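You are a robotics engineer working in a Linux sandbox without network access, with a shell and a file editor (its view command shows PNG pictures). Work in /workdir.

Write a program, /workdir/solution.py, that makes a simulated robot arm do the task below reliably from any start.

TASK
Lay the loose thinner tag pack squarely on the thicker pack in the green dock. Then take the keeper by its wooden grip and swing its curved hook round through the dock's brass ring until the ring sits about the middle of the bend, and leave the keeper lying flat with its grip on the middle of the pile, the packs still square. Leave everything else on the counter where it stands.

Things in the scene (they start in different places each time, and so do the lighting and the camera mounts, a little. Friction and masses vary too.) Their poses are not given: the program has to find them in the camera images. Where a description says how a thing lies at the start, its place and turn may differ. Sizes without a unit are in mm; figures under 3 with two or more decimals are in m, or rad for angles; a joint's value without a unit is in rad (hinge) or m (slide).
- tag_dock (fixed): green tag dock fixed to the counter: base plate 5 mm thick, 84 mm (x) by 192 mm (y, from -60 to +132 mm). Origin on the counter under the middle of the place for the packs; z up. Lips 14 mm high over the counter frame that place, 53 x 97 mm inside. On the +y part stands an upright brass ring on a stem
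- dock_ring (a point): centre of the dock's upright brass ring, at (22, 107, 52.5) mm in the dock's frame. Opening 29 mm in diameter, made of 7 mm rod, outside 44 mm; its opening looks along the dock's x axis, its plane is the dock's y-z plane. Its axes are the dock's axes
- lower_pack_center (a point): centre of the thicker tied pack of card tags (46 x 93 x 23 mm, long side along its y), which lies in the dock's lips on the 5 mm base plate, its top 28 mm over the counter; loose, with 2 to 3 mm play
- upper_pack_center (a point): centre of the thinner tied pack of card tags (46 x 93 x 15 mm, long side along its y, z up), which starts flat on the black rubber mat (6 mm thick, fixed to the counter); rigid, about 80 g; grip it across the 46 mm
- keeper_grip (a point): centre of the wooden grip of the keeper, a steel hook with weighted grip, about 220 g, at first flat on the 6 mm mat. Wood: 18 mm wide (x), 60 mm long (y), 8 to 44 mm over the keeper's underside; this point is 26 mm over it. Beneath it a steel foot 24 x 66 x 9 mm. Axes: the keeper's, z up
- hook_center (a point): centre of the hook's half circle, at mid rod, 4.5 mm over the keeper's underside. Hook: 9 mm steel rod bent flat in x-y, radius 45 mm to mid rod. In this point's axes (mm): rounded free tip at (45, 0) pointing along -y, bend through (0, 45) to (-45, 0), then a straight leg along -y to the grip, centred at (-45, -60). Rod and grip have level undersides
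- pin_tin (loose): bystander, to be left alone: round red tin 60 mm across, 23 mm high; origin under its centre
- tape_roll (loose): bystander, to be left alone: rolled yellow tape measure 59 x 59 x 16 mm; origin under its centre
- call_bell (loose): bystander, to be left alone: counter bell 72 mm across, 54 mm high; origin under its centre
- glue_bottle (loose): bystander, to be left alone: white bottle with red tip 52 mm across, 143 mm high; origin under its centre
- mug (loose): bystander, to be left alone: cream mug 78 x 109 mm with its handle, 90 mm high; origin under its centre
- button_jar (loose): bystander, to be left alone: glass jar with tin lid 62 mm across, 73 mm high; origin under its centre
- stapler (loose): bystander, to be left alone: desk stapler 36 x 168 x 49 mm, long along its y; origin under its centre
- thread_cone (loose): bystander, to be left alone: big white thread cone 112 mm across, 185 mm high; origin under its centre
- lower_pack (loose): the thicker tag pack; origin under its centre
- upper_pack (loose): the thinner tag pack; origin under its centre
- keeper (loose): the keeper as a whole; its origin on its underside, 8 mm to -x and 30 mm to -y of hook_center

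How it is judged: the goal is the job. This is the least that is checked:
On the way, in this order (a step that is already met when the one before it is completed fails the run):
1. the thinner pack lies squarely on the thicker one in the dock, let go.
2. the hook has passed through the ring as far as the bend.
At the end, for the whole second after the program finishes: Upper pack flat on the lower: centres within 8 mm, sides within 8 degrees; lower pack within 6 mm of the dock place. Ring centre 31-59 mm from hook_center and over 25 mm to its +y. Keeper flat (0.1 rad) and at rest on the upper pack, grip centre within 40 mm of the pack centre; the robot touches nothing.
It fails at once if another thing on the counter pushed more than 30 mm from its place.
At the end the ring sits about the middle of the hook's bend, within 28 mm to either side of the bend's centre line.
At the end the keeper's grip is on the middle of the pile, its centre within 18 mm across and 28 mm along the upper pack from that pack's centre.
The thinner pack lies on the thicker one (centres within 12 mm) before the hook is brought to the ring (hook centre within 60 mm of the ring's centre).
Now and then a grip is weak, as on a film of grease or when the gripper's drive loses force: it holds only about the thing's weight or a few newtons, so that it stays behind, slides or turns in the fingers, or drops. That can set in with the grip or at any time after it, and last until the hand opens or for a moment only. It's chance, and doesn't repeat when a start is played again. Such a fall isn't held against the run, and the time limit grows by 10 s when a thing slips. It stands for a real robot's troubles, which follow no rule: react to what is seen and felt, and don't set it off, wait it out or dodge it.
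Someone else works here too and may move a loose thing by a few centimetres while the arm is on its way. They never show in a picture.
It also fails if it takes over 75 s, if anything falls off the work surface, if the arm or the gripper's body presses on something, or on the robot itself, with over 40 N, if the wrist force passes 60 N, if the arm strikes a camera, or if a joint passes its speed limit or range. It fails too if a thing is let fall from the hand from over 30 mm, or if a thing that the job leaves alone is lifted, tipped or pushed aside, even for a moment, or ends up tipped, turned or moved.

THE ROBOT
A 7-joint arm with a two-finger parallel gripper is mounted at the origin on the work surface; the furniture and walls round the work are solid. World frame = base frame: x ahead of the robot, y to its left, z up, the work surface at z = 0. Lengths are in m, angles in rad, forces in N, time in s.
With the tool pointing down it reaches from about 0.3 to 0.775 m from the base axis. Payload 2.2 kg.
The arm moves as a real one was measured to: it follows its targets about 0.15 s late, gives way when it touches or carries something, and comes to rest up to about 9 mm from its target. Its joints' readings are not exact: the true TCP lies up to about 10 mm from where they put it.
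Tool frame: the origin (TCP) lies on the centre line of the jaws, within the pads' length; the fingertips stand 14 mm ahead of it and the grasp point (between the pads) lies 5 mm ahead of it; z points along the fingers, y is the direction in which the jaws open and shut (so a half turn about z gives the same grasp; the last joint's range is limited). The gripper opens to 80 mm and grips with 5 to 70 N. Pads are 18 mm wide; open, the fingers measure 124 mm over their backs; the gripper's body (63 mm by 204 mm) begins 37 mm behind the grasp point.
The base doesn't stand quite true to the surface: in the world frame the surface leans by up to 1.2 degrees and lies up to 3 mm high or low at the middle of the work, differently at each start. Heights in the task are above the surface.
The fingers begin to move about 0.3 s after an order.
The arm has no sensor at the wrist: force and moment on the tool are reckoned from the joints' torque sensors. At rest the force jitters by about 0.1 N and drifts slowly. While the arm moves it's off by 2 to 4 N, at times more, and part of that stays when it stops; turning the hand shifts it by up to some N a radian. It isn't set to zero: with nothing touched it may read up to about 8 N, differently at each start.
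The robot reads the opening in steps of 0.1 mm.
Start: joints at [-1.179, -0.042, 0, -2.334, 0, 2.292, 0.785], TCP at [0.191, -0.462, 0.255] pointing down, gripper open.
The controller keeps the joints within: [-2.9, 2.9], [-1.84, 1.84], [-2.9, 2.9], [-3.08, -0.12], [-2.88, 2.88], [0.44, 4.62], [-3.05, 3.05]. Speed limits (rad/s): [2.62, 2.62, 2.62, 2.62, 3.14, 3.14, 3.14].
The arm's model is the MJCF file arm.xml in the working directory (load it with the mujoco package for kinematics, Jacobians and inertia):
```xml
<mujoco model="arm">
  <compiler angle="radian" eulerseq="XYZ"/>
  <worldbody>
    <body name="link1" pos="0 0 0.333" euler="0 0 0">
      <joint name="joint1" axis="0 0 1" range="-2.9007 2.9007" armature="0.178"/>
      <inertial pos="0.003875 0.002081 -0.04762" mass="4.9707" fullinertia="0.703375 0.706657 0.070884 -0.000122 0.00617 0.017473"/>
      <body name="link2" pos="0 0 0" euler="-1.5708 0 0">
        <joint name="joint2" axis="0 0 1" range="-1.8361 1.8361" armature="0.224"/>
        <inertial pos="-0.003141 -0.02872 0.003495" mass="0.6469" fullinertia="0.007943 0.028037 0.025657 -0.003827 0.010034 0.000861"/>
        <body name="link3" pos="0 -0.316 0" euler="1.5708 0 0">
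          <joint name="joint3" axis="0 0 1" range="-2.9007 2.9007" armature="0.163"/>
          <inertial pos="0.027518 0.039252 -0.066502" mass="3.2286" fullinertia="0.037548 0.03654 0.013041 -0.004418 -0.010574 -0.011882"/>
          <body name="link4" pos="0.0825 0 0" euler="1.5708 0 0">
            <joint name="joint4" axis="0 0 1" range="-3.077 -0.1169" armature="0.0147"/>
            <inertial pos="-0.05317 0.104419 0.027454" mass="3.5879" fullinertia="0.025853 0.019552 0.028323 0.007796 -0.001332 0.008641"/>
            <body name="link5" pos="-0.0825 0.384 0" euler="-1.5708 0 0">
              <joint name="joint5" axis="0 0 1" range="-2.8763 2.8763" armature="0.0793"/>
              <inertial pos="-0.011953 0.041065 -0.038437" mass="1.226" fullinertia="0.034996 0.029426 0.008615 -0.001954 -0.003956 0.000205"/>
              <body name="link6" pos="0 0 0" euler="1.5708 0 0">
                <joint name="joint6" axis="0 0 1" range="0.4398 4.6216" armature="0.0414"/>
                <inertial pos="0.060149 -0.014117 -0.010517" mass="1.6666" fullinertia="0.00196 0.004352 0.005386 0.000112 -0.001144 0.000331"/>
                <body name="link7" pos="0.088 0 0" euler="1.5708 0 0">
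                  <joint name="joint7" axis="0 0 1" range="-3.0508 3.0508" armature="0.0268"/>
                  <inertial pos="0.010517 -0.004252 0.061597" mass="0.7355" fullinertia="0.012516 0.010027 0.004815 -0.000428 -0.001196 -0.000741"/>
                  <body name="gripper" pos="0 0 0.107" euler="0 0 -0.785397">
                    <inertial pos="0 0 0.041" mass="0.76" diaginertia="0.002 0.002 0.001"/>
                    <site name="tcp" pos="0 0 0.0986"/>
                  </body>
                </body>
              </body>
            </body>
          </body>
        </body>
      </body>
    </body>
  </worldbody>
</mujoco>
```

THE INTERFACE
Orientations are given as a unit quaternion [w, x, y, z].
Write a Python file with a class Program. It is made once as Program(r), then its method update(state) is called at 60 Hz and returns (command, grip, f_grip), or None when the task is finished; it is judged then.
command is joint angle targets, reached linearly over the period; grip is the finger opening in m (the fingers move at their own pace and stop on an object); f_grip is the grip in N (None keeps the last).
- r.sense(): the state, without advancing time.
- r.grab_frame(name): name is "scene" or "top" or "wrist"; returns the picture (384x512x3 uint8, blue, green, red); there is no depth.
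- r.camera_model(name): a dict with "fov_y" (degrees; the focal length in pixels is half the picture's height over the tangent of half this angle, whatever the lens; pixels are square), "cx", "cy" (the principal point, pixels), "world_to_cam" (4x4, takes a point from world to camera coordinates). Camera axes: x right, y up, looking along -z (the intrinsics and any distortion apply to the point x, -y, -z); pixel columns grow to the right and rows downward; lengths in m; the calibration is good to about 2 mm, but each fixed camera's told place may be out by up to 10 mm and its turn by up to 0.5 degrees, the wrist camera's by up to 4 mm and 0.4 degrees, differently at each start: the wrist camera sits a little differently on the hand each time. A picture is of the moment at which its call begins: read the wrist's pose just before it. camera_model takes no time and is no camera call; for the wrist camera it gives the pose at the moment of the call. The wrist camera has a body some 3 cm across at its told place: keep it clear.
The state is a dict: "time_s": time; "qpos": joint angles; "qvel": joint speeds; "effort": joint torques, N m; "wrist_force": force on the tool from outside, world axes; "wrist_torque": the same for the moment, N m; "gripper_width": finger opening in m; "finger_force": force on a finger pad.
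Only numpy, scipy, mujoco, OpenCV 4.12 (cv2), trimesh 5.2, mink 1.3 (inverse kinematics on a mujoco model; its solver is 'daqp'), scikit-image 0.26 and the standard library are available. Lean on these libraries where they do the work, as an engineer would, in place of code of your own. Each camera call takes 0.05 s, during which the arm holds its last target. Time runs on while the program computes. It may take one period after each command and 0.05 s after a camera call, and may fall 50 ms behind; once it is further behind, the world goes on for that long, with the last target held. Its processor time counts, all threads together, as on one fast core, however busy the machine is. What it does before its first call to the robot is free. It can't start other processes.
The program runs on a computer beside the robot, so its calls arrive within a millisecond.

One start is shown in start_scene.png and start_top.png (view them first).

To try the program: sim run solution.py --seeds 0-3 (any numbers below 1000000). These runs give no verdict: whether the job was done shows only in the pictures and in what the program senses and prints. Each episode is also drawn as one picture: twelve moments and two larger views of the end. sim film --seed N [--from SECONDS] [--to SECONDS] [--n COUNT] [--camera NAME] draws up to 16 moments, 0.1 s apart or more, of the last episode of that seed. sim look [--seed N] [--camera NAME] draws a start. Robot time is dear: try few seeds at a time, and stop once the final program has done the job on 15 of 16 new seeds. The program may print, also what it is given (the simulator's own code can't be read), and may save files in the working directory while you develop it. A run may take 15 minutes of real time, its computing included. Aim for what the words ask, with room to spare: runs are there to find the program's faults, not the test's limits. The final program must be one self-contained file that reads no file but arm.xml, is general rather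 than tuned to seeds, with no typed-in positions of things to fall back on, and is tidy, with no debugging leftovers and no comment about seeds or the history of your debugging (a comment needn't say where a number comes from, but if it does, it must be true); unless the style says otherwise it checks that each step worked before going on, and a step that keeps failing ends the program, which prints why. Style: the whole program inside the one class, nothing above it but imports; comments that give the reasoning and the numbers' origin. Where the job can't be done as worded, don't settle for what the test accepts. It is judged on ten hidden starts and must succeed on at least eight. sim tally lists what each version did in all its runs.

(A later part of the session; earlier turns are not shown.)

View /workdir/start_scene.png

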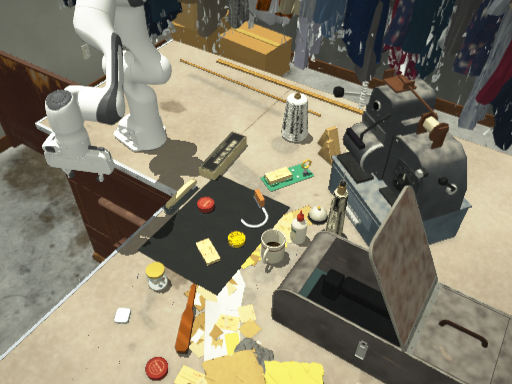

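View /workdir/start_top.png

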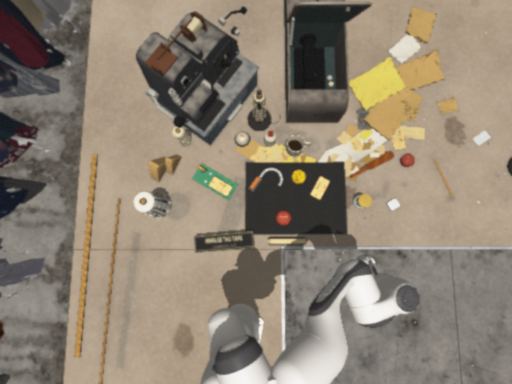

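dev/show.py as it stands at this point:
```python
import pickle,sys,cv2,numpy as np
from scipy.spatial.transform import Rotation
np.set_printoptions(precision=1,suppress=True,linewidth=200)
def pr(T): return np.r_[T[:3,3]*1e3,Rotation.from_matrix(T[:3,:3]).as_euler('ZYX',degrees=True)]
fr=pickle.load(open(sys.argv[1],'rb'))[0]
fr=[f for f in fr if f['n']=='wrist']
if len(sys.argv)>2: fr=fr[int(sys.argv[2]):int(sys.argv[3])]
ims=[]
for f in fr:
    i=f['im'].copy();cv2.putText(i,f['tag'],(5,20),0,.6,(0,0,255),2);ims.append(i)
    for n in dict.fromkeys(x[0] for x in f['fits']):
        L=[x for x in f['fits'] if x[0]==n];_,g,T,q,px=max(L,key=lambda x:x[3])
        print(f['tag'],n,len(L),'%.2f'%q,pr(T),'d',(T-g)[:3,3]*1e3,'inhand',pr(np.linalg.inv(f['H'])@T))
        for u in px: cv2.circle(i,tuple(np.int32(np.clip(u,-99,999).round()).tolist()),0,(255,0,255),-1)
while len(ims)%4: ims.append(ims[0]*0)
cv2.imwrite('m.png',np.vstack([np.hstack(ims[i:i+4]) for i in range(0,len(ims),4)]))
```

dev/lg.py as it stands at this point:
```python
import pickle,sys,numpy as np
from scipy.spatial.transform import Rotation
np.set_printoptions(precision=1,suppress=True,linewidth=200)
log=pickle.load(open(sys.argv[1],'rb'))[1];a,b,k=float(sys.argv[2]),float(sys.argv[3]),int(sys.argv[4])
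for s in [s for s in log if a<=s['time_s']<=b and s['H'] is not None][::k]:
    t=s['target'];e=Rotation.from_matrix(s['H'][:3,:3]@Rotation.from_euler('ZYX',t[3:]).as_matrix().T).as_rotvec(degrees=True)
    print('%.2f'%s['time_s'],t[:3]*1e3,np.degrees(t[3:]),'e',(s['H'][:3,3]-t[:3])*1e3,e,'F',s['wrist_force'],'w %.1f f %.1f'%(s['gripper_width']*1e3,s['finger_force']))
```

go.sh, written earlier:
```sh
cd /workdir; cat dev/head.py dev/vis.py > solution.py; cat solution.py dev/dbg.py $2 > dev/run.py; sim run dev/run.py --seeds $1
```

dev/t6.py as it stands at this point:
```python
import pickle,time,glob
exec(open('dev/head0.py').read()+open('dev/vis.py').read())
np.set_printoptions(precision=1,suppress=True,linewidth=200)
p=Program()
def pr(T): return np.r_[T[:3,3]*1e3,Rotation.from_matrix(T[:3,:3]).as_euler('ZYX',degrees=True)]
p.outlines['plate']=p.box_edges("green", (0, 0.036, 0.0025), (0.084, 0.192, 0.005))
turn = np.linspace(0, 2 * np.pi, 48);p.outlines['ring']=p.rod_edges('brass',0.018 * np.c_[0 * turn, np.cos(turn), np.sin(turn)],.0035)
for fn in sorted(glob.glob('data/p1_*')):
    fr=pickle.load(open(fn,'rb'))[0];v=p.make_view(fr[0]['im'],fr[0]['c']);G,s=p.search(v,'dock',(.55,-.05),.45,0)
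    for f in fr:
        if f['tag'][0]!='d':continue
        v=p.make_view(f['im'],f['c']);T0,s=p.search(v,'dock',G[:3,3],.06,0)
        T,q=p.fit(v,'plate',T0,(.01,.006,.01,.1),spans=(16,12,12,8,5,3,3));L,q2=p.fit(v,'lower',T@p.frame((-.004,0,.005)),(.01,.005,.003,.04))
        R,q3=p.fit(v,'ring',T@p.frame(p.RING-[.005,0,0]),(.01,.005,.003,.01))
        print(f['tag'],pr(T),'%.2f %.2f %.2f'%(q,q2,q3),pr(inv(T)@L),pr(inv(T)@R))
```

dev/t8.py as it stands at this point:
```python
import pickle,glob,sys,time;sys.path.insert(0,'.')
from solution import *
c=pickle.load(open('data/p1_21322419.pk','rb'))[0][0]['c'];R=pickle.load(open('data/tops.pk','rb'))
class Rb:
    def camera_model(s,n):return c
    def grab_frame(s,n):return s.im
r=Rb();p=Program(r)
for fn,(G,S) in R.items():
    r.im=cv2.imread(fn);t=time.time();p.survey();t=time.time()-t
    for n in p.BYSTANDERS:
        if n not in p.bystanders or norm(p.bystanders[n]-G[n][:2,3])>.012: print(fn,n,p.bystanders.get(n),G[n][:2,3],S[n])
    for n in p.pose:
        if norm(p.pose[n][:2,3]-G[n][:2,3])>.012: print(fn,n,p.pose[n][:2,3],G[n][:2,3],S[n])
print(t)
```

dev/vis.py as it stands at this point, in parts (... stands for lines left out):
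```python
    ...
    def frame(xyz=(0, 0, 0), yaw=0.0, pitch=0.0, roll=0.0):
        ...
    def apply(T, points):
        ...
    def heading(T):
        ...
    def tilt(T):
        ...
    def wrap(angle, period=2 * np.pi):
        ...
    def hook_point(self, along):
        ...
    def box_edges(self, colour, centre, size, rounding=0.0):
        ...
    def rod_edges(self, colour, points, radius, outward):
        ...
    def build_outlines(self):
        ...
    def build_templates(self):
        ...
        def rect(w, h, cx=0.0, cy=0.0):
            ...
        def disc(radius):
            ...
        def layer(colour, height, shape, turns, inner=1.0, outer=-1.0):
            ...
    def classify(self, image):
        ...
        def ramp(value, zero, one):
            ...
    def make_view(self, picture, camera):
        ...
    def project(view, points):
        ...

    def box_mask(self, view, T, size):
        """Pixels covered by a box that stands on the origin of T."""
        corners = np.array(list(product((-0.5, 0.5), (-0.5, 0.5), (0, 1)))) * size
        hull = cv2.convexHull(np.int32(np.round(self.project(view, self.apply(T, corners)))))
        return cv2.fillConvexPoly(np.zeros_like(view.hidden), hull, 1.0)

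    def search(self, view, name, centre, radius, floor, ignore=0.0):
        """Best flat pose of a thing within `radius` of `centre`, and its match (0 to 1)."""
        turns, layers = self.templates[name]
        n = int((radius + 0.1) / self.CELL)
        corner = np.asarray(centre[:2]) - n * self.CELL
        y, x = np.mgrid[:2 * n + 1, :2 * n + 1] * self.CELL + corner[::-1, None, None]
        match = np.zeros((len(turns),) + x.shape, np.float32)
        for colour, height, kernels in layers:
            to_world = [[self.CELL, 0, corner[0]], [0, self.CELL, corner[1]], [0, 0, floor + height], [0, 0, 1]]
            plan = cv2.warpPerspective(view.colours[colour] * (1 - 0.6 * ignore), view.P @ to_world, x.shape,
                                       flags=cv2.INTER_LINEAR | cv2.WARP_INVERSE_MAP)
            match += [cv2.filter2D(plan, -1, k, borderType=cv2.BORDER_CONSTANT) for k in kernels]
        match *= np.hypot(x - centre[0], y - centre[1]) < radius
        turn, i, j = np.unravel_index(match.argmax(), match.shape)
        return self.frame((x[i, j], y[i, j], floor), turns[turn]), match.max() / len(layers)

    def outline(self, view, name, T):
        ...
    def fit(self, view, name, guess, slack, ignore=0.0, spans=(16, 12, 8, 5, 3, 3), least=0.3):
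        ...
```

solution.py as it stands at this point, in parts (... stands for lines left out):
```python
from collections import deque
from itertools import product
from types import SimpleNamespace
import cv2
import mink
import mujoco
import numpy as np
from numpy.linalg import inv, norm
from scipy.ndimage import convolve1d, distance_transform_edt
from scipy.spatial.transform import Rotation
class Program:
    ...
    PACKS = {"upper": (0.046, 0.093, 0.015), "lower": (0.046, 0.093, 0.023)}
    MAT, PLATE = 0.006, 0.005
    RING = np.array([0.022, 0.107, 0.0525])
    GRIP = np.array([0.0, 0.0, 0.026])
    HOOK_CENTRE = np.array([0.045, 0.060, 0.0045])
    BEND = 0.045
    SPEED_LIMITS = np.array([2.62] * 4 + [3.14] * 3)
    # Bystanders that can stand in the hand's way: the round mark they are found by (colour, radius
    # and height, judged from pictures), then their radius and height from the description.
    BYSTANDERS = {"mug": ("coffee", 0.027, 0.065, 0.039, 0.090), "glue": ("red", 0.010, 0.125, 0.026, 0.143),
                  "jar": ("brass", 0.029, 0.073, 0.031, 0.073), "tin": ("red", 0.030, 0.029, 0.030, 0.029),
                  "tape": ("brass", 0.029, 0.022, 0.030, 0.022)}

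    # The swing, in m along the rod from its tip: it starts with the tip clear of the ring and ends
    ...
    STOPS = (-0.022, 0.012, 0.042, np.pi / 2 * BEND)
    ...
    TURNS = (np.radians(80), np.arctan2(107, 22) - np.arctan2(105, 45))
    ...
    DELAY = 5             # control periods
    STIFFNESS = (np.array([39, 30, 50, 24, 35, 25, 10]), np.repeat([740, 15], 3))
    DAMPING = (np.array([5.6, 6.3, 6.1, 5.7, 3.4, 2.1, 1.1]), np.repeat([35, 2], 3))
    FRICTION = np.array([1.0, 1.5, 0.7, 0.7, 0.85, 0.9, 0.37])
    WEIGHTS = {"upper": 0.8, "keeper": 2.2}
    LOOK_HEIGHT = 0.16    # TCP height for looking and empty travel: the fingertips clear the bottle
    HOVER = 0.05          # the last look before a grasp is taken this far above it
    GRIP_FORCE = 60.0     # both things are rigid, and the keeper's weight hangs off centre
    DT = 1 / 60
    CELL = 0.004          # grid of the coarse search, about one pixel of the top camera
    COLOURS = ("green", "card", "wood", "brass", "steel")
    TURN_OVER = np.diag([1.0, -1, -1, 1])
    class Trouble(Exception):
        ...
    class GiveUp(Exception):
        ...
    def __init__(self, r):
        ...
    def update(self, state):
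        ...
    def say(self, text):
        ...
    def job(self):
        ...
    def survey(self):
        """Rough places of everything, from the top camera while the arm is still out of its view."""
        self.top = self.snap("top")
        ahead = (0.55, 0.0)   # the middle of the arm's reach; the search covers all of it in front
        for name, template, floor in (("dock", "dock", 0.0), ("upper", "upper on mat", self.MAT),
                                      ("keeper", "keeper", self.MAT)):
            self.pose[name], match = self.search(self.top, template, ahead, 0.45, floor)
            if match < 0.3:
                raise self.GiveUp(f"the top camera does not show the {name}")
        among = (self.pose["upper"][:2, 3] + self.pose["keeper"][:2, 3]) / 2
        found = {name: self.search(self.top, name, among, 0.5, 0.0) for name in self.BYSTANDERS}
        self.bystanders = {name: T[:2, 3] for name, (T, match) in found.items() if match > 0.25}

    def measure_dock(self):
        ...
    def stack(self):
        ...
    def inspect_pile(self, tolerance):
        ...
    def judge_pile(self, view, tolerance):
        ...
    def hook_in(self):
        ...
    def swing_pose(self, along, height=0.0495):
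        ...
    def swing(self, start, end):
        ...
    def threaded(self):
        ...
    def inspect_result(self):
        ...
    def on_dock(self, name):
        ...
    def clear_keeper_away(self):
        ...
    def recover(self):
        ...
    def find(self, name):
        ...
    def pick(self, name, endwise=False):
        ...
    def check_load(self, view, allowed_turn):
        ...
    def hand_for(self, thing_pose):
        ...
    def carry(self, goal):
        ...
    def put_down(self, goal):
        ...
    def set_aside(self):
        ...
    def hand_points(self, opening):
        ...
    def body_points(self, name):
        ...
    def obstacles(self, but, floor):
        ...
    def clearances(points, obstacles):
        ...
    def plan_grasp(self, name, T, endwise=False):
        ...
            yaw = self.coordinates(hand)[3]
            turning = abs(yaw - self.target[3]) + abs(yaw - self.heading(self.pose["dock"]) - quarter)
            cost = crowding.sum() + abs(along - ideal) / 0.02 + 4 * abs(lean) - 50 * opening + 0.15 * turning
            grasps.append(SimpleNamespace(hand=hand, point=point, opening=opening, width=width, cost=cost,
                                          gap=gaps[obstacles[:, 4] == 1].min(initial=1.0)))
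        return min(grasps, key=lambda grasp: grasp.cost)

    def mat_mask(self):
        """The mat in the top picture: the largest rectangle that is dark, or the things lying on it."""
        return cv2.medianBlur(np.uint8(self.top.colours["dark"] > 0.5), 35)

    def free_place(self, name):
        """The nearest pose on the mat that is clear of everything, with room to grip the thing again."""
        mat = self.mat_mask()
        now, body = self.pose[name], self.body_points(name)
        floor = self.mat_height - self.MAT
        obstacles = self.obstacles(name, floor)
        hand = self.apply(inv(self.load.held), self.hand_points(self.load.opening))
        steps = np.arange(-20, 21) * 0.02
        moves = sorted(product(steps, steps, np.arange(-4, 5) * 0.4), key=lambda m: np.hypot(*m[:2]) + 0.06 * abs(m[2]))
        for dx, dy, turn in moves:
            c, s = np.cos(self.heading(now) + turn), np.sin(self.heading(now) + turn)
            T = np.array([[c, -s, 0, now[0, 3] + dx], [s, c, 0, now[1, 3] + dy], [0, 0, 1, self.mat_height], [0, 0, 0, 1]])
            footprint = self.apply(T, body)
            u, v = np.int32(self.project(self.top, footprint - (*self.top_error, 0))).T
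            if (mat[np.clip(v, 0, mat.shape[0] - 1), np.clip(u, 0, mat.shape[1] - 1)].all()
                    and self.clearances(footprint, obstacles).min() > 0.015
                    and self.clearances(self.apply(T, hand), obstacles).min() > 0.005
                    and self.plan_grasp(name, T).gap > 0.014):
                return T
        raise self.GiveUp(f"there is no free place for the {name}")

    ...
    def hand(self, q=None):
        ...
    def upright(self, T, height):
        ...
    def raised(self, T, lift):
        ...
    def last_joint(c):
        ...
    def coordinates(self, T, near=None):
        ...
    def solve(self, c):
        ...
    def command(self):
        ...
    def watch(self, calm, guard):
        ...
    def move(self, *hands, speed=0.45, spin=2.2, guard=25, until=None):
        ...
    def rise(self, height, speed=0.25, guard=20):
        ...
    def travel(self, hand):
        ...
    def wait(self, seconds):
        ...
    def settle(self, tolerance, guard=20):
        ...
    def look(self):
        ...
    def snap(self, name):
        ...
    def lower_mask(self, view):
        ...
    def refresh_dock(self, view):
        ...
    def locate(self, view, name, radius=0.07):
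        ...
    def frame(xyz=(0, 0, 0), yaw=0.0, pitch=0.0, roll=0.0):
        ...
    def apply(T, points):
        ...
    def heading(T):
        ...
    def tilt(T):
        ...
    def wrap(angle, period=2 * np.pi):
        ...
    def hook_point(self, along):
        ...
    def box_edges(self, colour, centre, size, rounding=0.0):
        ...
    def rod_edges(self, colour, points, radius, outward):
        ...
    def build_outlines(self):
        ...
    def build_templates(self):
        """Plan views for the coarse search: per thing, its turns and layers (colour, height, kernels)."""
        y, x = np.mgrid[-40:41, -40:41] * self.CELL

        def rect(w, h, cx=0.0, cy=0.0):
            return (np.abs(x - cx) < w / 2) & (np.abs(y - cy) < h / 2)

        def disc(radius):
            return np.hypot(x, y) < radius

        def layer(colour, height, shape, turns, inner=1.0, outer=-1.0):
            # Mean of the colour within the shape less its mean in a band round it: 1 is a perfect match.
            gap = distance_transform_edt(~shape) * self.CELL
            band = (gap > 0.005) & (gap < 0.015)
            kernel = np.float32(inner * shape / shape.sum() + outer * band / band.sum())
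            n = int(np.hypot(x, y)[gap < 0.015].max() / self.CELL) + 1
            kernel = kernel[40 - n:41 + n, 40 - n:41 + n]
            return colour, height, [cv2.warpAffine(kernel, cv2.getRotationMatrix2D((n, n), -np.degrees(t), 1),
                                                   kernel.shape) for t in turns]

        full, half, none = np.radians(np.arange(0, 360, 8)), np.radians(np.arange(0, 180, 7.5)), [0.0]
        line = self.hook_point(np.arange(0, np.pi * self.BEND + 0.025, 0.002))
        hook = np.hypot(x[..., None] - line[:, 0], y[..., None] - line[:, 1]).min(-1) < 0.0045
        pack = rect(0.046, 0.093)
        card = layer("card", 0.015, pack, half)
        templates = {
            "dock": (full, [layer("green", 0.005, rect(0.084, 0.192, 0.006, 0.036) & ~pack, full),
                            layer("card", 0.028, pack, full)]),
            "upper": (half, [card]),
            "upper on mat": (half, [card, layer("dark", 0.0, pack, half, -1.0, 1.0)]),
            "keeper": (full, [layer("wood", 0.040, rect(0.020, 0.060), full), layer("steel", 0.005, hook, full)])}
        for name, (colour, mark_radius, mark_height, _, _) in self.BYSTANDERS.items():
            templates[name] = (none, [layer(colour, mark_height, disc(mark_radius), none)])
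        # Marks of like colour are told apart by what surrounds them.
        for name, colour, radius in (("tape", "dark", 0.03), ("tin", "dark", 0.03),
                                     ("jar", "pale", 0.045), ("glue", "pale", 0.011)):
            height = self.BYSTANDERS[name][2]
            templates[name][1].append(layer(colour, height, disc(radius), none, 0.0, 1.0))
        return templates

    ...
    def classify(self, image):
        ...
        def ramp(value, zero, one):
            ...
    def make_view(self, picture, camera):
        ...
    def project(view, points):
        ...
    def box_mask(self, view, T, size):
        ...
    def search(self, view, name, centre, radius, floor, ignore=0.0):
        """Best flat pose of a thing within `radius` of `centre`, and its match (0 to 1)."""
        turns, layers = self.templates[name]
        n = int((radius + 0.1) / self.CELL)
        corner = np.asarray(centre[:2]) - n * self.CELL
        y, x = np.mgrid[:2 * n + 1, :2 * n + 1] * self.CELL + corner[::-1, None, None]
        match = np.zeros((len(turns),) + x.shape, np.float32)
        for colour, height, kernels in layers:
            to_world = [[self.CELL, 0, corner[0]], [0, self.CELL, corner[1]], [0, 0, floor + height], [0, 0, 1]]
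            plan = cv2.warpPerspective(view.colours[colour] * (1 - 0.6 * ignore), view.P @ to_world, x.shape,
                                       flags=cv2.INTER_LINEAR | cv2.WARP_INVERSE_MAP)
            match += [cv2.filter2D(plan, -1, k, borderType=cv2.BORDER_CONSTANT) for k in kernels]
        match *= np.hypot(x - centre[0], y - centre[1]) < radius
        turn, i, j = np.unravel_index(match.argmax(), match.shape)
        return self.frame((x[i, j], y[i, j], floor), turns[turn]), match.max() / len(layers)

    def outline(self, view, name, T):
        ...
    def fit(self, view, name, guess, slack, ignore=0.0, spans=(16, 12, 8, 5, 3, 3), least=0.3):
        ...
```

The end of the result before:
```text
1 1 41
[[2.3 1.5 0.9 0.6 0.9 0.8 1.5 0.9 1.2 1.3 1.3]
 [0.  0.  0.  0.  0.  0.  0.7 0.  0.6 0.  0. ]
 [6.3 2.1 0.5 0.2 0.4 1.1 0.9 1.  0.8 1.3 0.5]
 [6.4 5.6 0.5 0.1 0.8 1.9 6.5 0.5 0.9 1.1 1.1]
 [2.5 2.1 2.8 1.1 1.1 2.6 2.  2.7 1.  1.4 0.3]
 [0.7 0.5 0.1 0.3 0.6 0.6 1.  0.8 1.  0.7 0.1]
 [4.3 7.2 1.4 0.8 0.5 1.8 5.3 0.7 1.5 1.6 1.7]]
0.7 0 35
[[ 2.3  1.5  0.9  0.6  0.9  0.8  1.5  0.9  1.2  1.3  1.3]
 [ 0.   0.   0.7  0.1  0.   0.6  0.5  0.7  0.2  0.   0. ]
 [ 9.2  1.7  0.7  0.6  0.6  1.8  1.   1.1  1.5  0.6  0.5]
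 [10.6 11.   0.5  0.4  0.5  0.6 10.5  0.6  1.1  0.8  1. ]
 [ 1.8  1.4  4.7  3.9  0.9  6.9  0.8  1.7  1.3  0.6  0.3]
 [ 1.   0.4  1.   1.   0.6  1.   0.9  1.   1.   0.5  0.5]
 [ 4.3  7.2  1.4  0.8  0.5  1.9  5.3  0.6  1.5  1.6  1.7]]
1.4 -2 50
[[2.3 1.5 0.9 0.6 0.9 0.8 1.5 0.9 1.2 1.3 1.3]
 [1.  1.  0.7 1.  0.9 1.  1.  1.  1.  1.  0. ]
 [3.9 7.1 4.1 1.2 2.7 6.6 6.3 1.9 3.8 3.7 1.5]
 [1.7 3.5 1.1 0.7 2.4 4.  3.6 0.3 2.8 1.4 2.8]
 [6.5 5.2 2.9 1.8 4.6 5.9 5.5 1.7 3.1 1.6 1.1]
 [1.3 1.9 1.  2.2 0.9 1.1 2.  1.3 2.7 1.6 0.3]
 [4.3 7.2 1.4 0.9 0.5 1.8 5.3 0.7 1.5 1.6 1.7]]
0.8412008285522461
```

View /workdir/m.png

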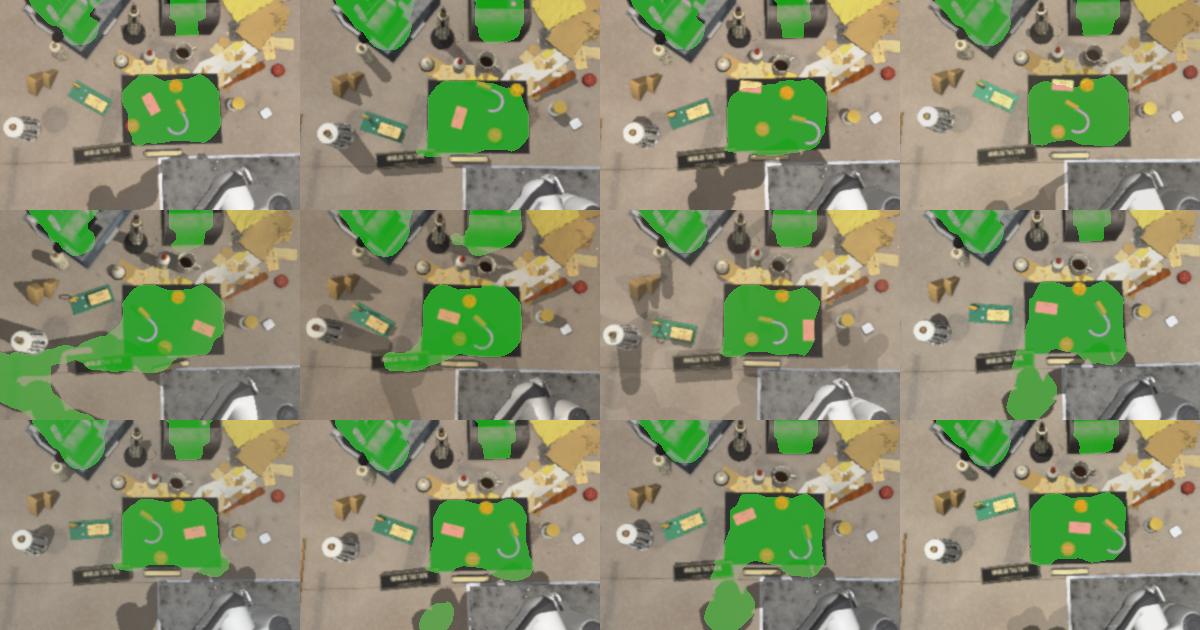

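```bash
cd /workdir; cat > dev/ed.py <<'E'
def rep(s,a,b):
    assert s.count(a)==1,(s.count(a),a);return s.replace(a,b)
def cut(s,a,b,new):
    i=s.index(a);j=s.index(b,i);return s[:i]+new+s[j:]
E
python - <<'E'
exec(open('dev/ed.py').read())
s=open('dev/vis.py').read()
s=rep(s,'np.mgrid[-40:41, -40:41]','np.mgrid[-80:81, -80:81]')
s=rep(s,'kernel[40 - n:41 + n, 40 - n:41 + n]','kernel[80 - n:81 + n, 80 - n:81 + n]')
s=rep(s,'''            "upper": (half, [card]),
''','''            "mat": (half, [layer("dark", 0.0, rect(*self.MAT_SIZE), half)]),
            "upper": (half, [card]),
''')
s=rep(s,'n = int((radius + 0.1) / self.CELL)','n = int(radius / self.CELL) + max(len(kernels[0]) for _, _, kernels in layers) // 2')
open('dev/vis.py','w').write(s)
s=open('dev/head.py').read()
s=cut(s,'    def mat_mask','    def free_place','')
s=rep(s,'''        mat = self.mat_mask()
''','''        mat, _ = self.search(self.top, "mat", self.among, 0.25, self.MAT)
        to_mat = inv(self.frame((*self.top_error, 0)) @ mat)
''')
s=cut(s,'            u, v = np.int32','                    and self.clearances(footprint','''            if (np.all(np.abs(self.apply(to_mat, footprint)[:, :2]) < self.MAT_SIZE / 2 - 0.015)
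''')
s=rep(s,'        among = (','        self.among = (');s=rep(s,'name, among, 0.5','name, self.among, 0.5')
s=rep(s,'''    # Bystanders that can''','''    MAT_SIZE = np.array([0.30, 0.43])   # measured in the top picture
    # Bystanders that can''')
open('dev/head.py','w').write(s)
E
cat dev/head.py dev/vis.py > solution.py; sed -i 's/^    for n in p.pose:/    M.append((lambda T:np.r_[T[:2,3],p.wrap(p.heading(T),np.pi)])(p.search(p.top,"mat",p.among,.25,.006)[0]))\n    for n in p.pose:/; s/^r=Rb()/M=[];r=Rb()/' dev/t8.py; echo 'print(np.min(M,0),np.max(M,0))' >> dev/t8.py; python dev/t8.py
```

```text
0.8847060203552246
[ 0.422      -0.332      -1.57079633] [ 0.56       -0.13        1.43989663]
```

```bash
cd /workdir; cat > dev/t10.py <<'E'
import pickle,glob,sys,time;sys.path.insert(0,'.')
from solution import *
c=pickle.load(open('data/p1_21322419.pk','rb'))[0][0]['c'];R=pickle.load(open('data/tops.pk','rb'));p=Program(None);out=[];M=[]
for fn,(G,S) in R.items():
    im=cv2.imread(fn);v=p.make_view(im,c);T,s=p.search(v,'mat',(G['upper'][:2,3]+G['keeper'][:2,3])/2,.25,.006);M.append(np.r_[T[:2,3],p.wrap(p.heading(T),np.pi),s])
    cv2.polylines(im,[np.int32(p.project(v,p.apply(T,np.array([[-1,-1,0],[1,-1,0],[1,1,0],[-1,1,0]])*np.r_[p.MAT_SIZE/2,0])))],True,(0,0,255));out.append((s,im[90:300,120:420]))
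print(np.percentile(M,[0,5,25,50,75,95,100],axis=0))
out.sort(key=lambda o:o[0]);R=[o[1] for o in out[:8]+out[-4:]]
cv2.imwrite('m.png',np.vstack([np.hstack(R[i:i+4]) for i in (0,4,8)]))
E
python dev/t10.py
```

View /workdir/m.png

```text
[[ 0.422      -0.334      -1.57079633  0.43353382]
 [ 0.4475     -0.32       -1.57079633  0.47222085]
 [ 0.4775     -0.248       0.          0.52120268]
 [ 0.492      -0.231       0.          0.60964701]
 [ 0.502      -0.216       0.          0.69038373]
 [ 0.535      -0.208       0.          0.75859821]
 [ 0.56       -0.13        1.43989663  0.80534601]]
```

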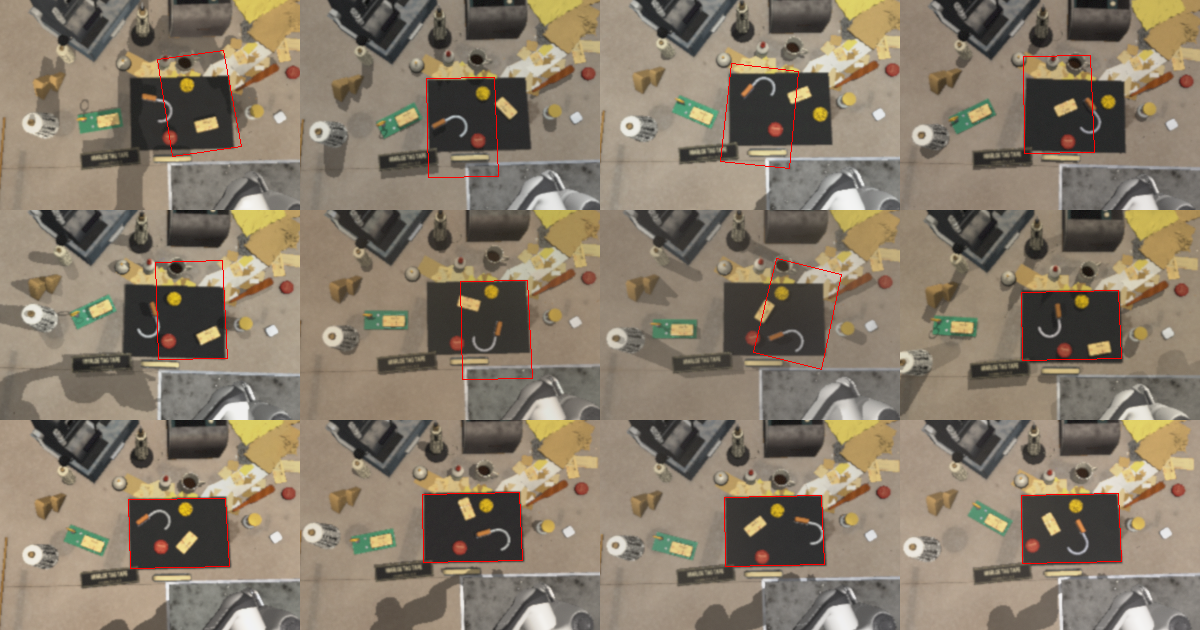

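```bash
cd /workdir; sed -i 's/rect(\*self.MAT_SIZE), half)/rect(*self.MAT_SIZE), half, 1.0, -0.3)/' dev/vis.py; sed -i 's/np.array(\[0.30, 0.43\])/np.array([0.31, 0.44])/; s/self.MAT_SIZE \/ 2 - 0.015/self.MAT_SIZE \/ 2 - 0.02/' dev/head.py; cat dev/head.py dev/vis.py > solution.py; python dev/t10.py; sh dev/go.sh 1-2
```

```text
[[ 0.462      -0.254       0.          0.75928837]
 [ 0.468      -0.252       0.          0.79146886]
 [ 0.4775     -0.24        0.          0.81582499]
 [ 0.49       -0.228       0.          0.82859036]
 [ 0.5        -0.218       0.          0.84351406]
 [ 0.5065     -0.21        0.          0.85442895]
 [ 0.512      -0.208       0.          0.86200356]]
seed 1: ran (33.24 s, 1.24 s of it while the program computed)
  peaks (forces smoothed over 0.04 s; joint_speed as a share of its limit): {'wrist_N': 4.84, 'joint_speed': 0.64}
  printed:
     14.2 s  packs 0.7 mm and 0.4 deg apart
     31.8 s  packs 1.2 mm and 0.4 deg apart
     31.8 s  ring at [-1.3 45.8  5.4] mm from the hook's centre, grip at [-1.  -3.7] mm on the pile, keeper leans 0.007 rad
     31.8 s  done
    data/r23040.pk
seed 2: ran (22.76 s, 1.48 s of it while the program computed)
  peaks (forces smoothed over 0.04 s; joint_speed as a share of its limit): {'wrist_N': 2.42, 'joint_speed': 0.42}; upsets: ['upper_pack was moved 19 mm at 4.1 s']
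  printed:
      5.5 s  trouble: the upper is no longer under the hand
      7.9 s  trouble: the upper is no longer under the hand
     10.4 s  trouble: the upper is no longer under the hand
     12.8 s  trouble: the upper is no longer under the hand
     15.3 s  trouble: the upper is no longer under the hand
     17.7 s  trouble: the upper is no longer under the hand
     20.2 s  trouble: the upper is no longer under the hand
     21.5 s  giving up: too many steps went wrong
    data/r23034.pk
seed 1 drawn, picture: /workdir/pics/film_6_1.png
seed 2 drawn, picture: /workdir/pics/film_6_2.png
2 run
```

```bash
cd /workdir; python dev/show.py data/r23034.pk 0 4; python dev/lg.py data/r23040.pk 21 31 3
```

View /workdir/m.png

View /workdir/pics/film_6_1.png

```text
measure_dock 3.0 dock 1 0.91 [507.4  80.2   5.2 -21.   -0.8   0.3] d [1.4 0.2 5.2] inhand [ -12.8   -3.8 -154.3  -87.    -0.8    0.3]
measure_dock 3.0 lower 1 1.00 [507.2  80.    9.7 -21.5  -0.8   0.3] d [-0.1 -0.2 -0.6] inhand [ -13.1   -3.7 -149.8  -87.6   -0.8    0.3]
find 4.7 upper 1 1.00 [ 502.5 -355.3    3.9  159.9   -0.    -0.2] d [  9.8 -12.4  -2.1] inhand [  -6.3  -15.1 -156.3   92.4   -0.    -0.2]
pick 5.5 upper 19 0.00 [ 502.5 -355.3    3.9  159.9   -0.    -0.2] d [0. 0. 0.] inhand [ -0.   -0.3 -68.9  89.9   0.1  -0.1]
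find 7.1 upper 1 1.00 [ 502.2 -355.7    3.5  159.8   -0.1   -0.4] d [-0.3 -0.4 -0.4] inhand [  -0.8    0.1 -155.8   89.8    0.    -0.2]
21.00 [ 508.  -199.8  129.5] [-26.1  -0.4   0.2] e [ -1.5 -13.4  -0.5] [ 0.1  0.2 -8.7] F [ 2.6 -2.7 -3.3] w 17.7 f 59.7
21.15 [ 511.9 -165.8  129.5] [-7.6 -0.5  0.2] e [ -1.4 -17.   -0.7] [  0.2   0.1 -10.8] F [ 3.  -1.  -4.7] w 17.7 f 59.7
21.30 [ 515.9 -131.1  129.5] [11.3 -0.5  0.2] e [ -1.4 -17.3  -0.4] [  0.2   0.  -10.8] F [ 2.2  2.9 -3. ] w 17.7 f 59.7
21.45 [519.9 -96.3 129.5] [30.2 -0.5  0.2] e [ -1.7 -17.5  -0.4] [  0.2   0.  -10.8] F [ 1.2  3.5 -2.9] w 17.7 f 59.7
21.60 [523.9 -61.6 129.5] [49.1 -0.5  0.3] e [ -1.8 -17.6  -0.3] [  0.2   0.  -10.8] F [ 1.   4.1 -2.7] w 17.7 f 59.7
21.75 [527.9 -26.8 129.5] [68.  -0.6  0.3] e [ -1.7 -17.8  -0.2] [  0.1  -0.1 -10.8] F [-0.9  5.4 -3.2] w 17.7 f 59.7
21.90 [531.9   7.9 129.5] [86.9 -0.6  0.3] e [ -2.2 -17.8   0.6] [  0.1  -0.2 -10.8] F [-3.9  5.  -2.4] w 17.7 f 59.7
22.05 [535.9  42.7 129.5] [105.8  -0.6   0.3] e [ -2.5 -17.9   1. ] [  0.2  -0.2 -10.8] F [-4.1  5.  -3.3] w 17.7 f 59.7
22.20 [539.9  77.4 129.5] [124.7  -0.6   0.3] e [ -2.7 -17.9   1. ] [  0.3  -0.2 -10.9] F [-6.   3.5 -3.5] w 17.7 f 59.7
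22.35 [543.9 112.1 129.5] [143.6  -0.6   0.3] e [ -2.8 -17.7   0.9] [  0.5  -0.1 -10.9] F [-6.9  3.4 -2.5] w 17.7 f 59.7
22.50 [547.9 146.9 129.5] [162.5  -0.7   0.4] e [ -3.  -17.7   1. ] [  0.6  -0.1 -11. ] F [-7.8  1.6 -2.2] w 17.7 f 59.7
22.65 [551.8 181.2 129.5] [181.2  -0.7   0.4] e [ -3.1 -17.3   1.1] [  0.6  -0.  -10.7] F [-8.   0.6 -2.6] w 17.7 f 59.7
22.80 [554.8 207.3 129.5] [195.4  -0.7   0.4] e [ -2.7 -11.1   1.2] [ 0.6  0.1 -7.3] F [-6.7  0.  -2.7] w 17.7 f 59.7
22.95 [555.8 216.1 129.5] [200.2  -0.7   0.4] e [-2.2 -1.   1.2] [ 0.7  0.1 -1.9] F [-6.1  0.4 -2.1] w 17.7 f 59.7
23.10 [555.9 216.6 129.5] [200.5  -0.7   0.4] e [-1.9  1.7  1. ] [ 0.7  0.1 -0.3] F [-7.1 -1.2 -2.2] w 17.7 f 59.7
23.30 [556.2 216.7 127.3] [200.5  -0.7   0.4] e [-2.2  1.5  3. ] [ 0.7  0.1 -0.3] F [-7.2 -0.9 -1.5] w 17.7 f 59.7
23.45 [557.9 217.2 114.7] [200.5  -0.8   0.5] e [-2.8  1.   8.6] [ 0.5  0.2 -0.2] F [-6.9  0.  -0.8] w 17.7 f 59.7
23.60 [560.  217.9  99.8] [200.4  -0.8   0.5] e [-1.8  0.4  8.3] [ 0.3  0.2 -0.2] F [-6.8 -0.1 -1.9] w 17.7 f 59.7
23.75 [561.8 218.4  87. ] [200.4  -0.9   0.6] e [-0.9  0.2  6.1] [ 0.1  0.1 -0.2] F [-6.4 -0.8 -2.5] w 17.7 f 59.7
23.90 [562.1 218.5  84.7] [200.4  -0.9   0.6] e [-0.1  0.5 -0. ] [ 0.1  0.1 -0.1] F [-5.9 -1.3 -3. ] w 17.7 f 59.7
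24.10 [562.  218.8  84.7] [200.4  -0.9   0.6] e [-0.1  0.3 -0.3] [ 0.1  0.1 -0.1] F [-6.4 -1.5 -2.9] w 17.7 f 59.7
24.25 [561.5 219.6  84.8] [200.4  -1.1   0.7] e [ 0.5 -0.8 -0.3] [ 0.1 -0.1 -0.1] F [-6.3 -1.2 -2.4] w 17.7 f 59.7
24.40 [561.6 219.6  84.8] [200.4  -1.1   0.7] e [ 0.5 -0.9 -0.3] [ 0.  -0.1 -0.1] F [-6.4 -1.2 -2.7] w 17.7 f 59.7
24.55 [565.4 221.1  84.7] [200.4  -1.1   0.7] e [-2.6 -2.1 -0.1] [ 0.  -0.1 -0.1] F [-7.  -1.5 -2.9] w 17.7 f 59.7
24.70 [573.7 224.2  84.6] [200.4  -1.1   0.7] e [-4.5 -2.8  0.5] [-0.  -0.1 -0.1] F [-7.1 -1.  -2.9] w 17.7 f 59.7
24.85 [580.6 226.1  84.6] [199.6  -1.1   0.7] e [-2.9 -1.5  0.6] [-0.  -0.1  0.8] F [-6.9 -1.8 -2.7] w 17.7 f 59.7
25.00 [580.8 222.8  84.6] [195.1  -1.    0.7] e [0.7 2.5 0.3] [-0.1 -0.   2.9] F [-6.9 -0.9 -2.7] w 17.7 f 59.7
25.15 [579.3 218.8  84.7] [190.3  -1.    0.8] e [ 1.3  2.7 -1.1] [-0.1  0.1  2.6] F [-6.1  0.2 -2.5] w 17.7 f 59.7
25.30 [578.8 217.7  84.7] [188.8  -0.9   0.8] e [ 1.1  0.4 -2. ] [-0.2  0.1  0.3] F [-6.3  0.9 -2.1] w 17.7 f 59.7
25.50 [578.7 217.6  84.6] [188.8  -1.    0.8] e [ 1.2  0.3 -1.7] [-0.1  0.1 -0. ] F [-6.5  1.2 -2.4] w 17.7 f 59.7
25.65 [578.3 217.1  84.1] [188.9  -1.    0.9] e [ 1.5  0.9 -1.2] [-0.  -0.  -0.1] F [-6.4  1.2 -2.4] w 17.7 f 59.7
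25.80 [578.3 217.   84.1] [188.9  -1.1   0.9] e [ 1.5  0.9 -1.2] [-0.  -0.  -0.1] F [-6.2  1.1 -2.4] w 17.7 f 59.7
25.95 [577.5 215.6  84.1] [187.   -1.    0.9] e [ 1.6  1.9 -0.5] [-0.   0.   1.6] F [-5.6  1.6 -2.7] w 17.7 f 59.7
26.10 [575.3 212.   84.2] [182.   -0.9   1. ] e [1.  1.6 0.8] [-0.   0.1  3. ] F [-6.   0.3 -3.5] w 17.7 f 59.7
26.25 [572.6 208.7  84.3] [176.9  -0.8   1. ] e [0.7 0.4 1.5] [-0.1  0.   3. ] F [-6.5  1.4 -3.7] w 17.7 f 59.7
26.40 [569.5 205.8  84.4] [171.7  -0.8   1. ] e [0.7 0.5 1. ] [-0.1 -0.   3. ] F [-6.5  1.4 -3.8] w 17.7 f 59.7
26.55 [566.2 203.2  84.4] [166.6  -0.7   1. ] e [1.2 0.9 0.2] [-0.1 -0.   3. ] F [-6.4  1.  -3.8] w 17.7 f 59.7
26.70 [562.7 201.2  84.5] [161.6  -0.6   1. ] e [ 1.7  0.9 -0.2] [-0.1 -0.1  2.8] F [-6.6  1.9 -2.8] w 17.7 f 59.7
26.85 [561.4 200.6  84.5] [159.9  -0.5   1. ] e [ 0.3  0.4 -0.1] [-0.1 -0.1  0.5] F [-6.8  1.6 -2.7] w 17.7 f 59.7
27.05 [561.3 200.5  84.5] [159.9  -0.5   1.1] e [ 0.1  0.3 -0.1] [-0.1 -0.1  0. ] F [-6.5  1.7 -3. ] w 17.7 f 59.7
27.20 [559.9 200.2  84.4] [159.8  -0.7   1.1] e [ 1.2  0.6 -0.1] [-0.1 -0.2  0. ] F [-6.3  1.7 -3.2] w 17.7 f 59.7
27.35 [559.7 200.1  84.4] [159.8  -0.7   1.1] e [ 0.5  0.5 -0.3] [-0.  -0.1 -0.1] F [-6.6  1.5 -3.4] w 17.7 f 59.7
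27.50 [558.9 199.8  84.4] [158.7  -0.7   1.1] e [ 1.3  0.8 -0.4] [-0.  -0.1  1. ] F [-6.5  1.8 -3.5] w 17.7 f 59.7
27.65 [555.2 198.5  84.5] [154.1  -0.6   1.1] e [ 2.3  0.9 -0.3] [-0.   0.1  3. ] F [-6.5  2.2 -3.3] w 17.7 f 59.7
27.80 [551.1 197.6  84.5] [148.9  -0.5   1.1] e [2.1 0.3 0.4] [0.  0.1 3. ] F [-6.2  3.  -2.4] w 17.7 f 59.7
27.95 [546.7 197.2  84.6] [143.8  -0.4   1.1] e [ 2.2 -0.8  0.6] [-0.   0.1  2.9] F [-6.3  4.2 -3.4] w 17.7 f 59.7
28.10 [542.3 197.3  84.6] [138.6  -0.3   1.1] e [ 2.6 -2.   0.3] [-0.   0.1  2.9] F [-5.2  3.9 -3. ] w 17.7 f 59.7
28.25 [538.  197.8  84.6] [133.7  -0.2   1. ] e [ 2.5 -1.8 -0.1] [-0.   0.   2.6] F [-4.8  3.7 -3.7] w 17.7 f 59.7
28.40 [536.5 198.1  84.6] [132.1  -0.2   1. ] e [ 0.3 -0.4 -0.1] [-0.  -0.   0.4] F [-4.6  3.3 -3.4] w 17.7 f 59.7
28.60 [536.4 198.1  84.6] [132.1  -0.2   1. ] e [ 0.1 -0.1 -0.1] [-0.  -0.  -0.1] F [-4.6  3.1 -3.1] w 17.7 f 59.7
28.75 [534.9 198.3  84.1] [132.   -0.4   1.1] e [ 1.1 -0.   0.1] [ 0.  -0.1 -0.2] F [-4.7  3.  -3.4] w 17.7 f 59.7
28.90 [534.8 198.3  84.1] [132.   -0.4   1.1] e [ 0.5  0.  -0.3] [ 0.1  0.  -0.3] F [-4.7  3.4 -3.4] w 17.7 f 59.7
29.05 [534.8 198.3  83.3] [132.   -0.4   1.1] e [0.5 0.2 0.5] [ 0.1  0.  -0.3] F [-4.8  3.4 -3.5] w 17.7 f 59.7
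29.20 [534.8 198.3  80.8] [132.   -0.4   1.1] e [0.4 0.2 2.6] [ 0.1  0.  -0.3] F [-4.7  3.4 -3.1] w 17.7 f 59.7
29.35 [534.8 198.3  78.1] [132.   -0.4   1.1] e [0.2 0.1 3.5] [ 0.1  0.  -0.3] F [-5.5  3.5 -2.8] w 17.7 f 59.7
29.50 [534.8 198.3  75.4] [132.   -0.4   1.1] e [-0.1  0.   3.2] [ 0.1  0.1 -0.3] F [-6.6  4.2  0.6] w 17.7 f 59.7
29.65 [534.8 198.3  77.4] [132.   -0.4   1.1] e [0.4 0.3 1.1] [ 0.2 -0.1 -0.3] F [-6.4  3.7  1. ] w 17.7 f 59.7
29.80 [534.8 198.3  77.4] [132.   -0.4   1.1] e [0.4 0.3 1.1] [ 0.2 -0.1 -0.3] F [-6.3  3.7  1. ] w 17.7 f 59.7
29.95 [534.8 198.3  77.4] [132.   -0.4   1.1] e [0.3 0.3 1. ] [ 0.2 -0.1 -0.3] F [-5.6  3.9 -0.4] w 23.8 f 0.0
30.10 [534.8 198.3  77.4] [132.   -0.4   1.1] e [0.4 0.3 1. ] [ 0.2 -0.1 -0.3] F [-5.9  3.8 -0.1] w 38.3 f 0.0
30.25 [534.8 198.3  78. ] [132.   -0.4   1.1] e [0.4 0.3 0.4] [ 0.2 -0.1 -0.3] F [-5.7  4.  -0.3] w 43.7 f 0.0
30.40 [534.8 198.3  89.5] [132.   -0.4   1.1] e [ 0.3  0.3 -8. ] [ 0.2 -0.1 -0.3] F [-5.4  4.6 -2.3] w 44.0 f 0.0
30.55 [534.8 198.3 107.3] [132.   -0.4   1.1] e [  0.1   0.2 -10.6] [ 0.2 -0.  -0.3] F [-5.6  5.  -1.9] w 44.0 f 0.0
30.70 [534.8 198.3 117.1] [132.   -0.4   1.1] e [ 0.1  0.2 -4.1] [ 0.2  0.  -0.3] F [-6.2  5.3 -1.1] w 44.0 f 0.0
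30.85 [534.8 198.3 117.4] [132.   -0.4   1.1] e [0.2 0.3 0.1] [ 0.2  0.  -0.3] F [-6.   5.2 -1.7] w 44.0 f 0.0
31.00 [534.8 198.3 128. ] [132.   -0.4   1.1] e [ 0.2  0.2 -9.3] [ 0.2  0.  -0.3] F [-5.9  5.1 -3.7] w 44.0 f 0.0
```

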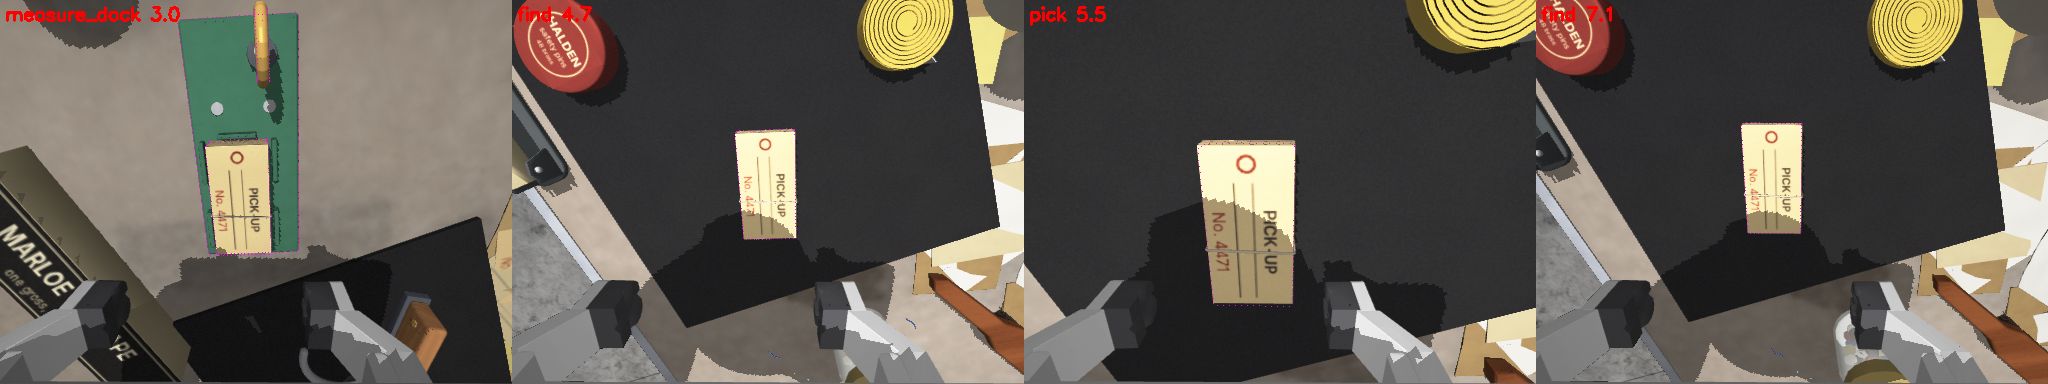

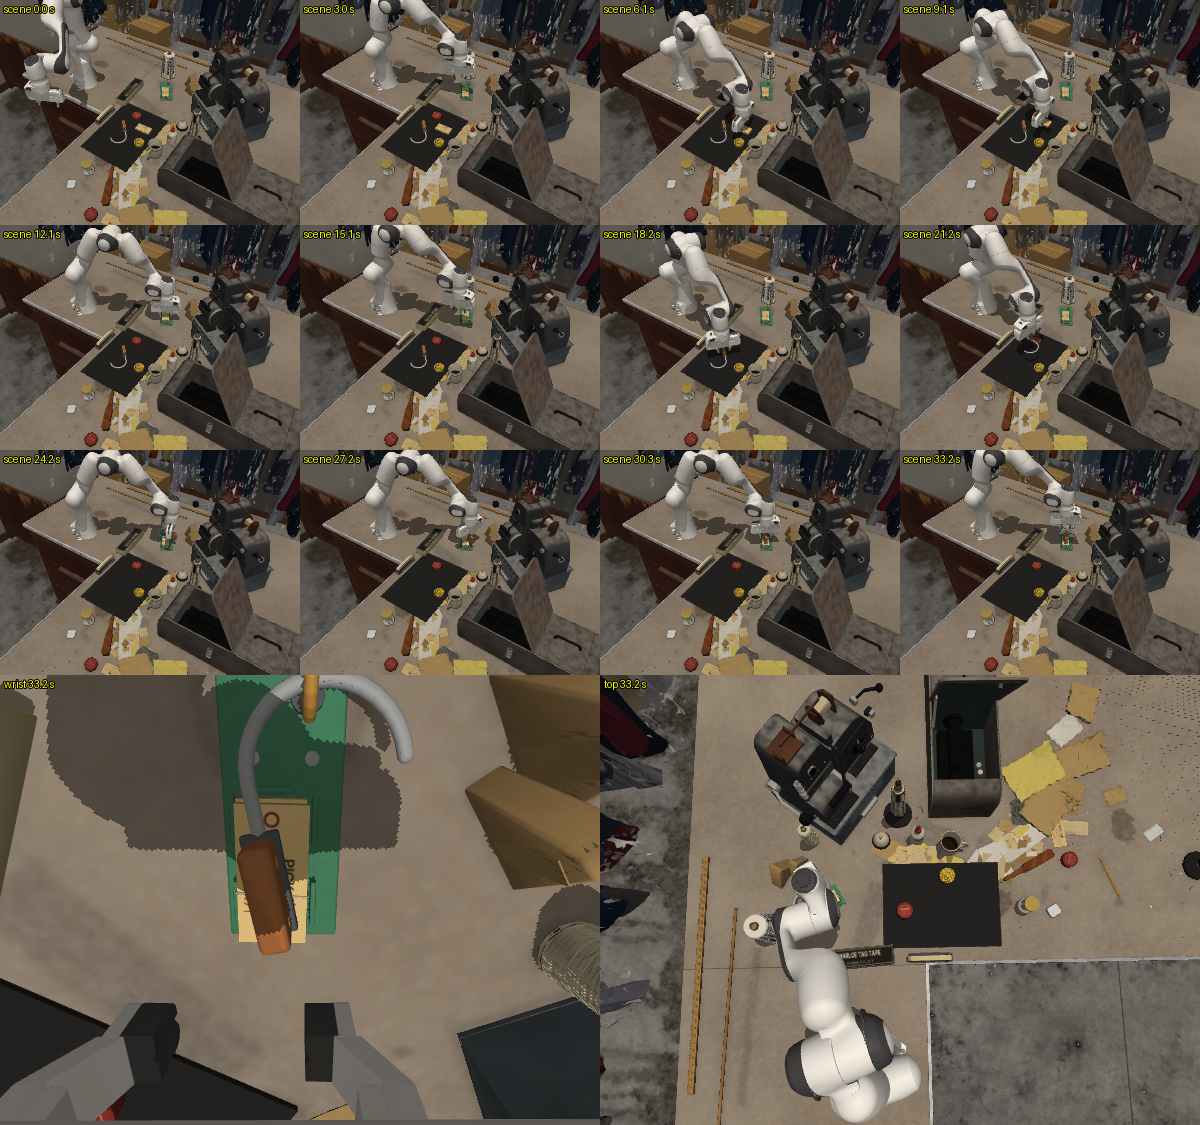

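```bash
cd /workdir; python - <<'E'
exec(open('dev/ed.py').read())
s=open('dev/vis.py').read()
s=cut(s,'        corners = np.array(list(product((-0.5','    def search','''        corners = self.apply(T, np.array(list(product((-0.5, 0.5), (-0.5, 0.5), (0, 1)))) * size)
        mask = np.zeros_like(view.hidden)
        if np.all(corners @ view.P[2, :3] + view.P[2, 3] > 0.02):   # else it is beside or behind the camera
            cv2.fillConvexPoly(mask, cv2.convexHull(np.int32(np.round(self.project(view, corners)))), 1.0)
        return mask

''')
open('dev/vis.py','w').write(s)
E
sh dev/go.sh 2,11,15,3
```

```text
seed 2: ran (55.28 s, 1.77 s of it while the program computed)
  peaks (forces smoothed over 0.04 s; joint_speed as a share of its limit): {'wrist_N': 24.22, 'joint_speed': 0.66}; upsets: ['upper_pack was moved 19 mm at 4.2 s']
  printed:
     14.2 s  packs 2.7 mm and 0.1 deg apart
     27.7 s  trouble: the keeper slid 9 mm and turned 10 deg in the fingers
     33.1 s  trouble while recovering: the hand met 12 N
     33.9 s  trouble while recovering: the hand met 13 N
     53.5 s  packs 2.3 mm and 0.3 deg apart
     53.5 s  ring at [-2.  45.9  7. ] mm from the hook's centre, grip at [3.6 6.8] mm on the pile, keeper leans 0.011 rad
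     53.5 s  done
    data/r23117.pk
seed 11: ran (46.98 s, 1.27 s of it while the program computed)
  peaks (forces smoothed over 0.04 s; joint_speed as a share of its limit): {'wrist_N': 5.27, 'joint_speed': 0.68}
  printed:
     13.6 s  packs 2.4 mm and 0.0 deg apart
     16.1 s  no room for the hand beside the keeper: moving it by the grip's ends first
     45.5 s  packs 2.1 mm and 0.1 deg apart
     45.5 s  ring at [-1.3 45.1  7.5] mm from the hook's centre, grip at [3.3 4.2] mm on the pile, keeper leans 0.001 rad
     45.5 s  done
    data/r23116.pk
seed 15: ran (7.73 s, 1.4 s of it while the program computed)
  peaks (forces smoothed over 0.04 s; joint_speed as a share of its limit): {'wrist_N': 2.81, 'joint_speed': 0.43}
  printed:
      6.2 s  giving up: the upper is nowhere to be seen
    data/r23079.pk
seed 3: ran (31.37 s, 1.15 s of it while the program computed)
  peaks (forces smoothed over 0.04 s; joint_speed as a share of its limit): {'wrist_N': 4.98, 'joint_speed': 0.71}; upsets: ['upper_pack was moved 25 mm at 1.7 s']
  printed:
     14.1 s  packs 1.6 mm and 0.0 deg apart
     29.9 s  packs 2.5 mm and 0.0 deg apart
     29.9 s  ring at [-0.4 45.8  6.6] mm from the hook's centre, grip at [-0.7 -2.5] mm on the pile, keeper leans 0.006 rad
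     29.9 s  done
    data/r23097.pk
seed 2 drawn, picture: /workdir/pics/film_10_2.png
seed 3 drawn, picture: /workdir/pics/film_10_3.png
seed 11 drawn, picture: /workdir/pics/film_10_11.png
seed 15 drawn, picture: /workdir/pics/film_10_15.png
4 run
```

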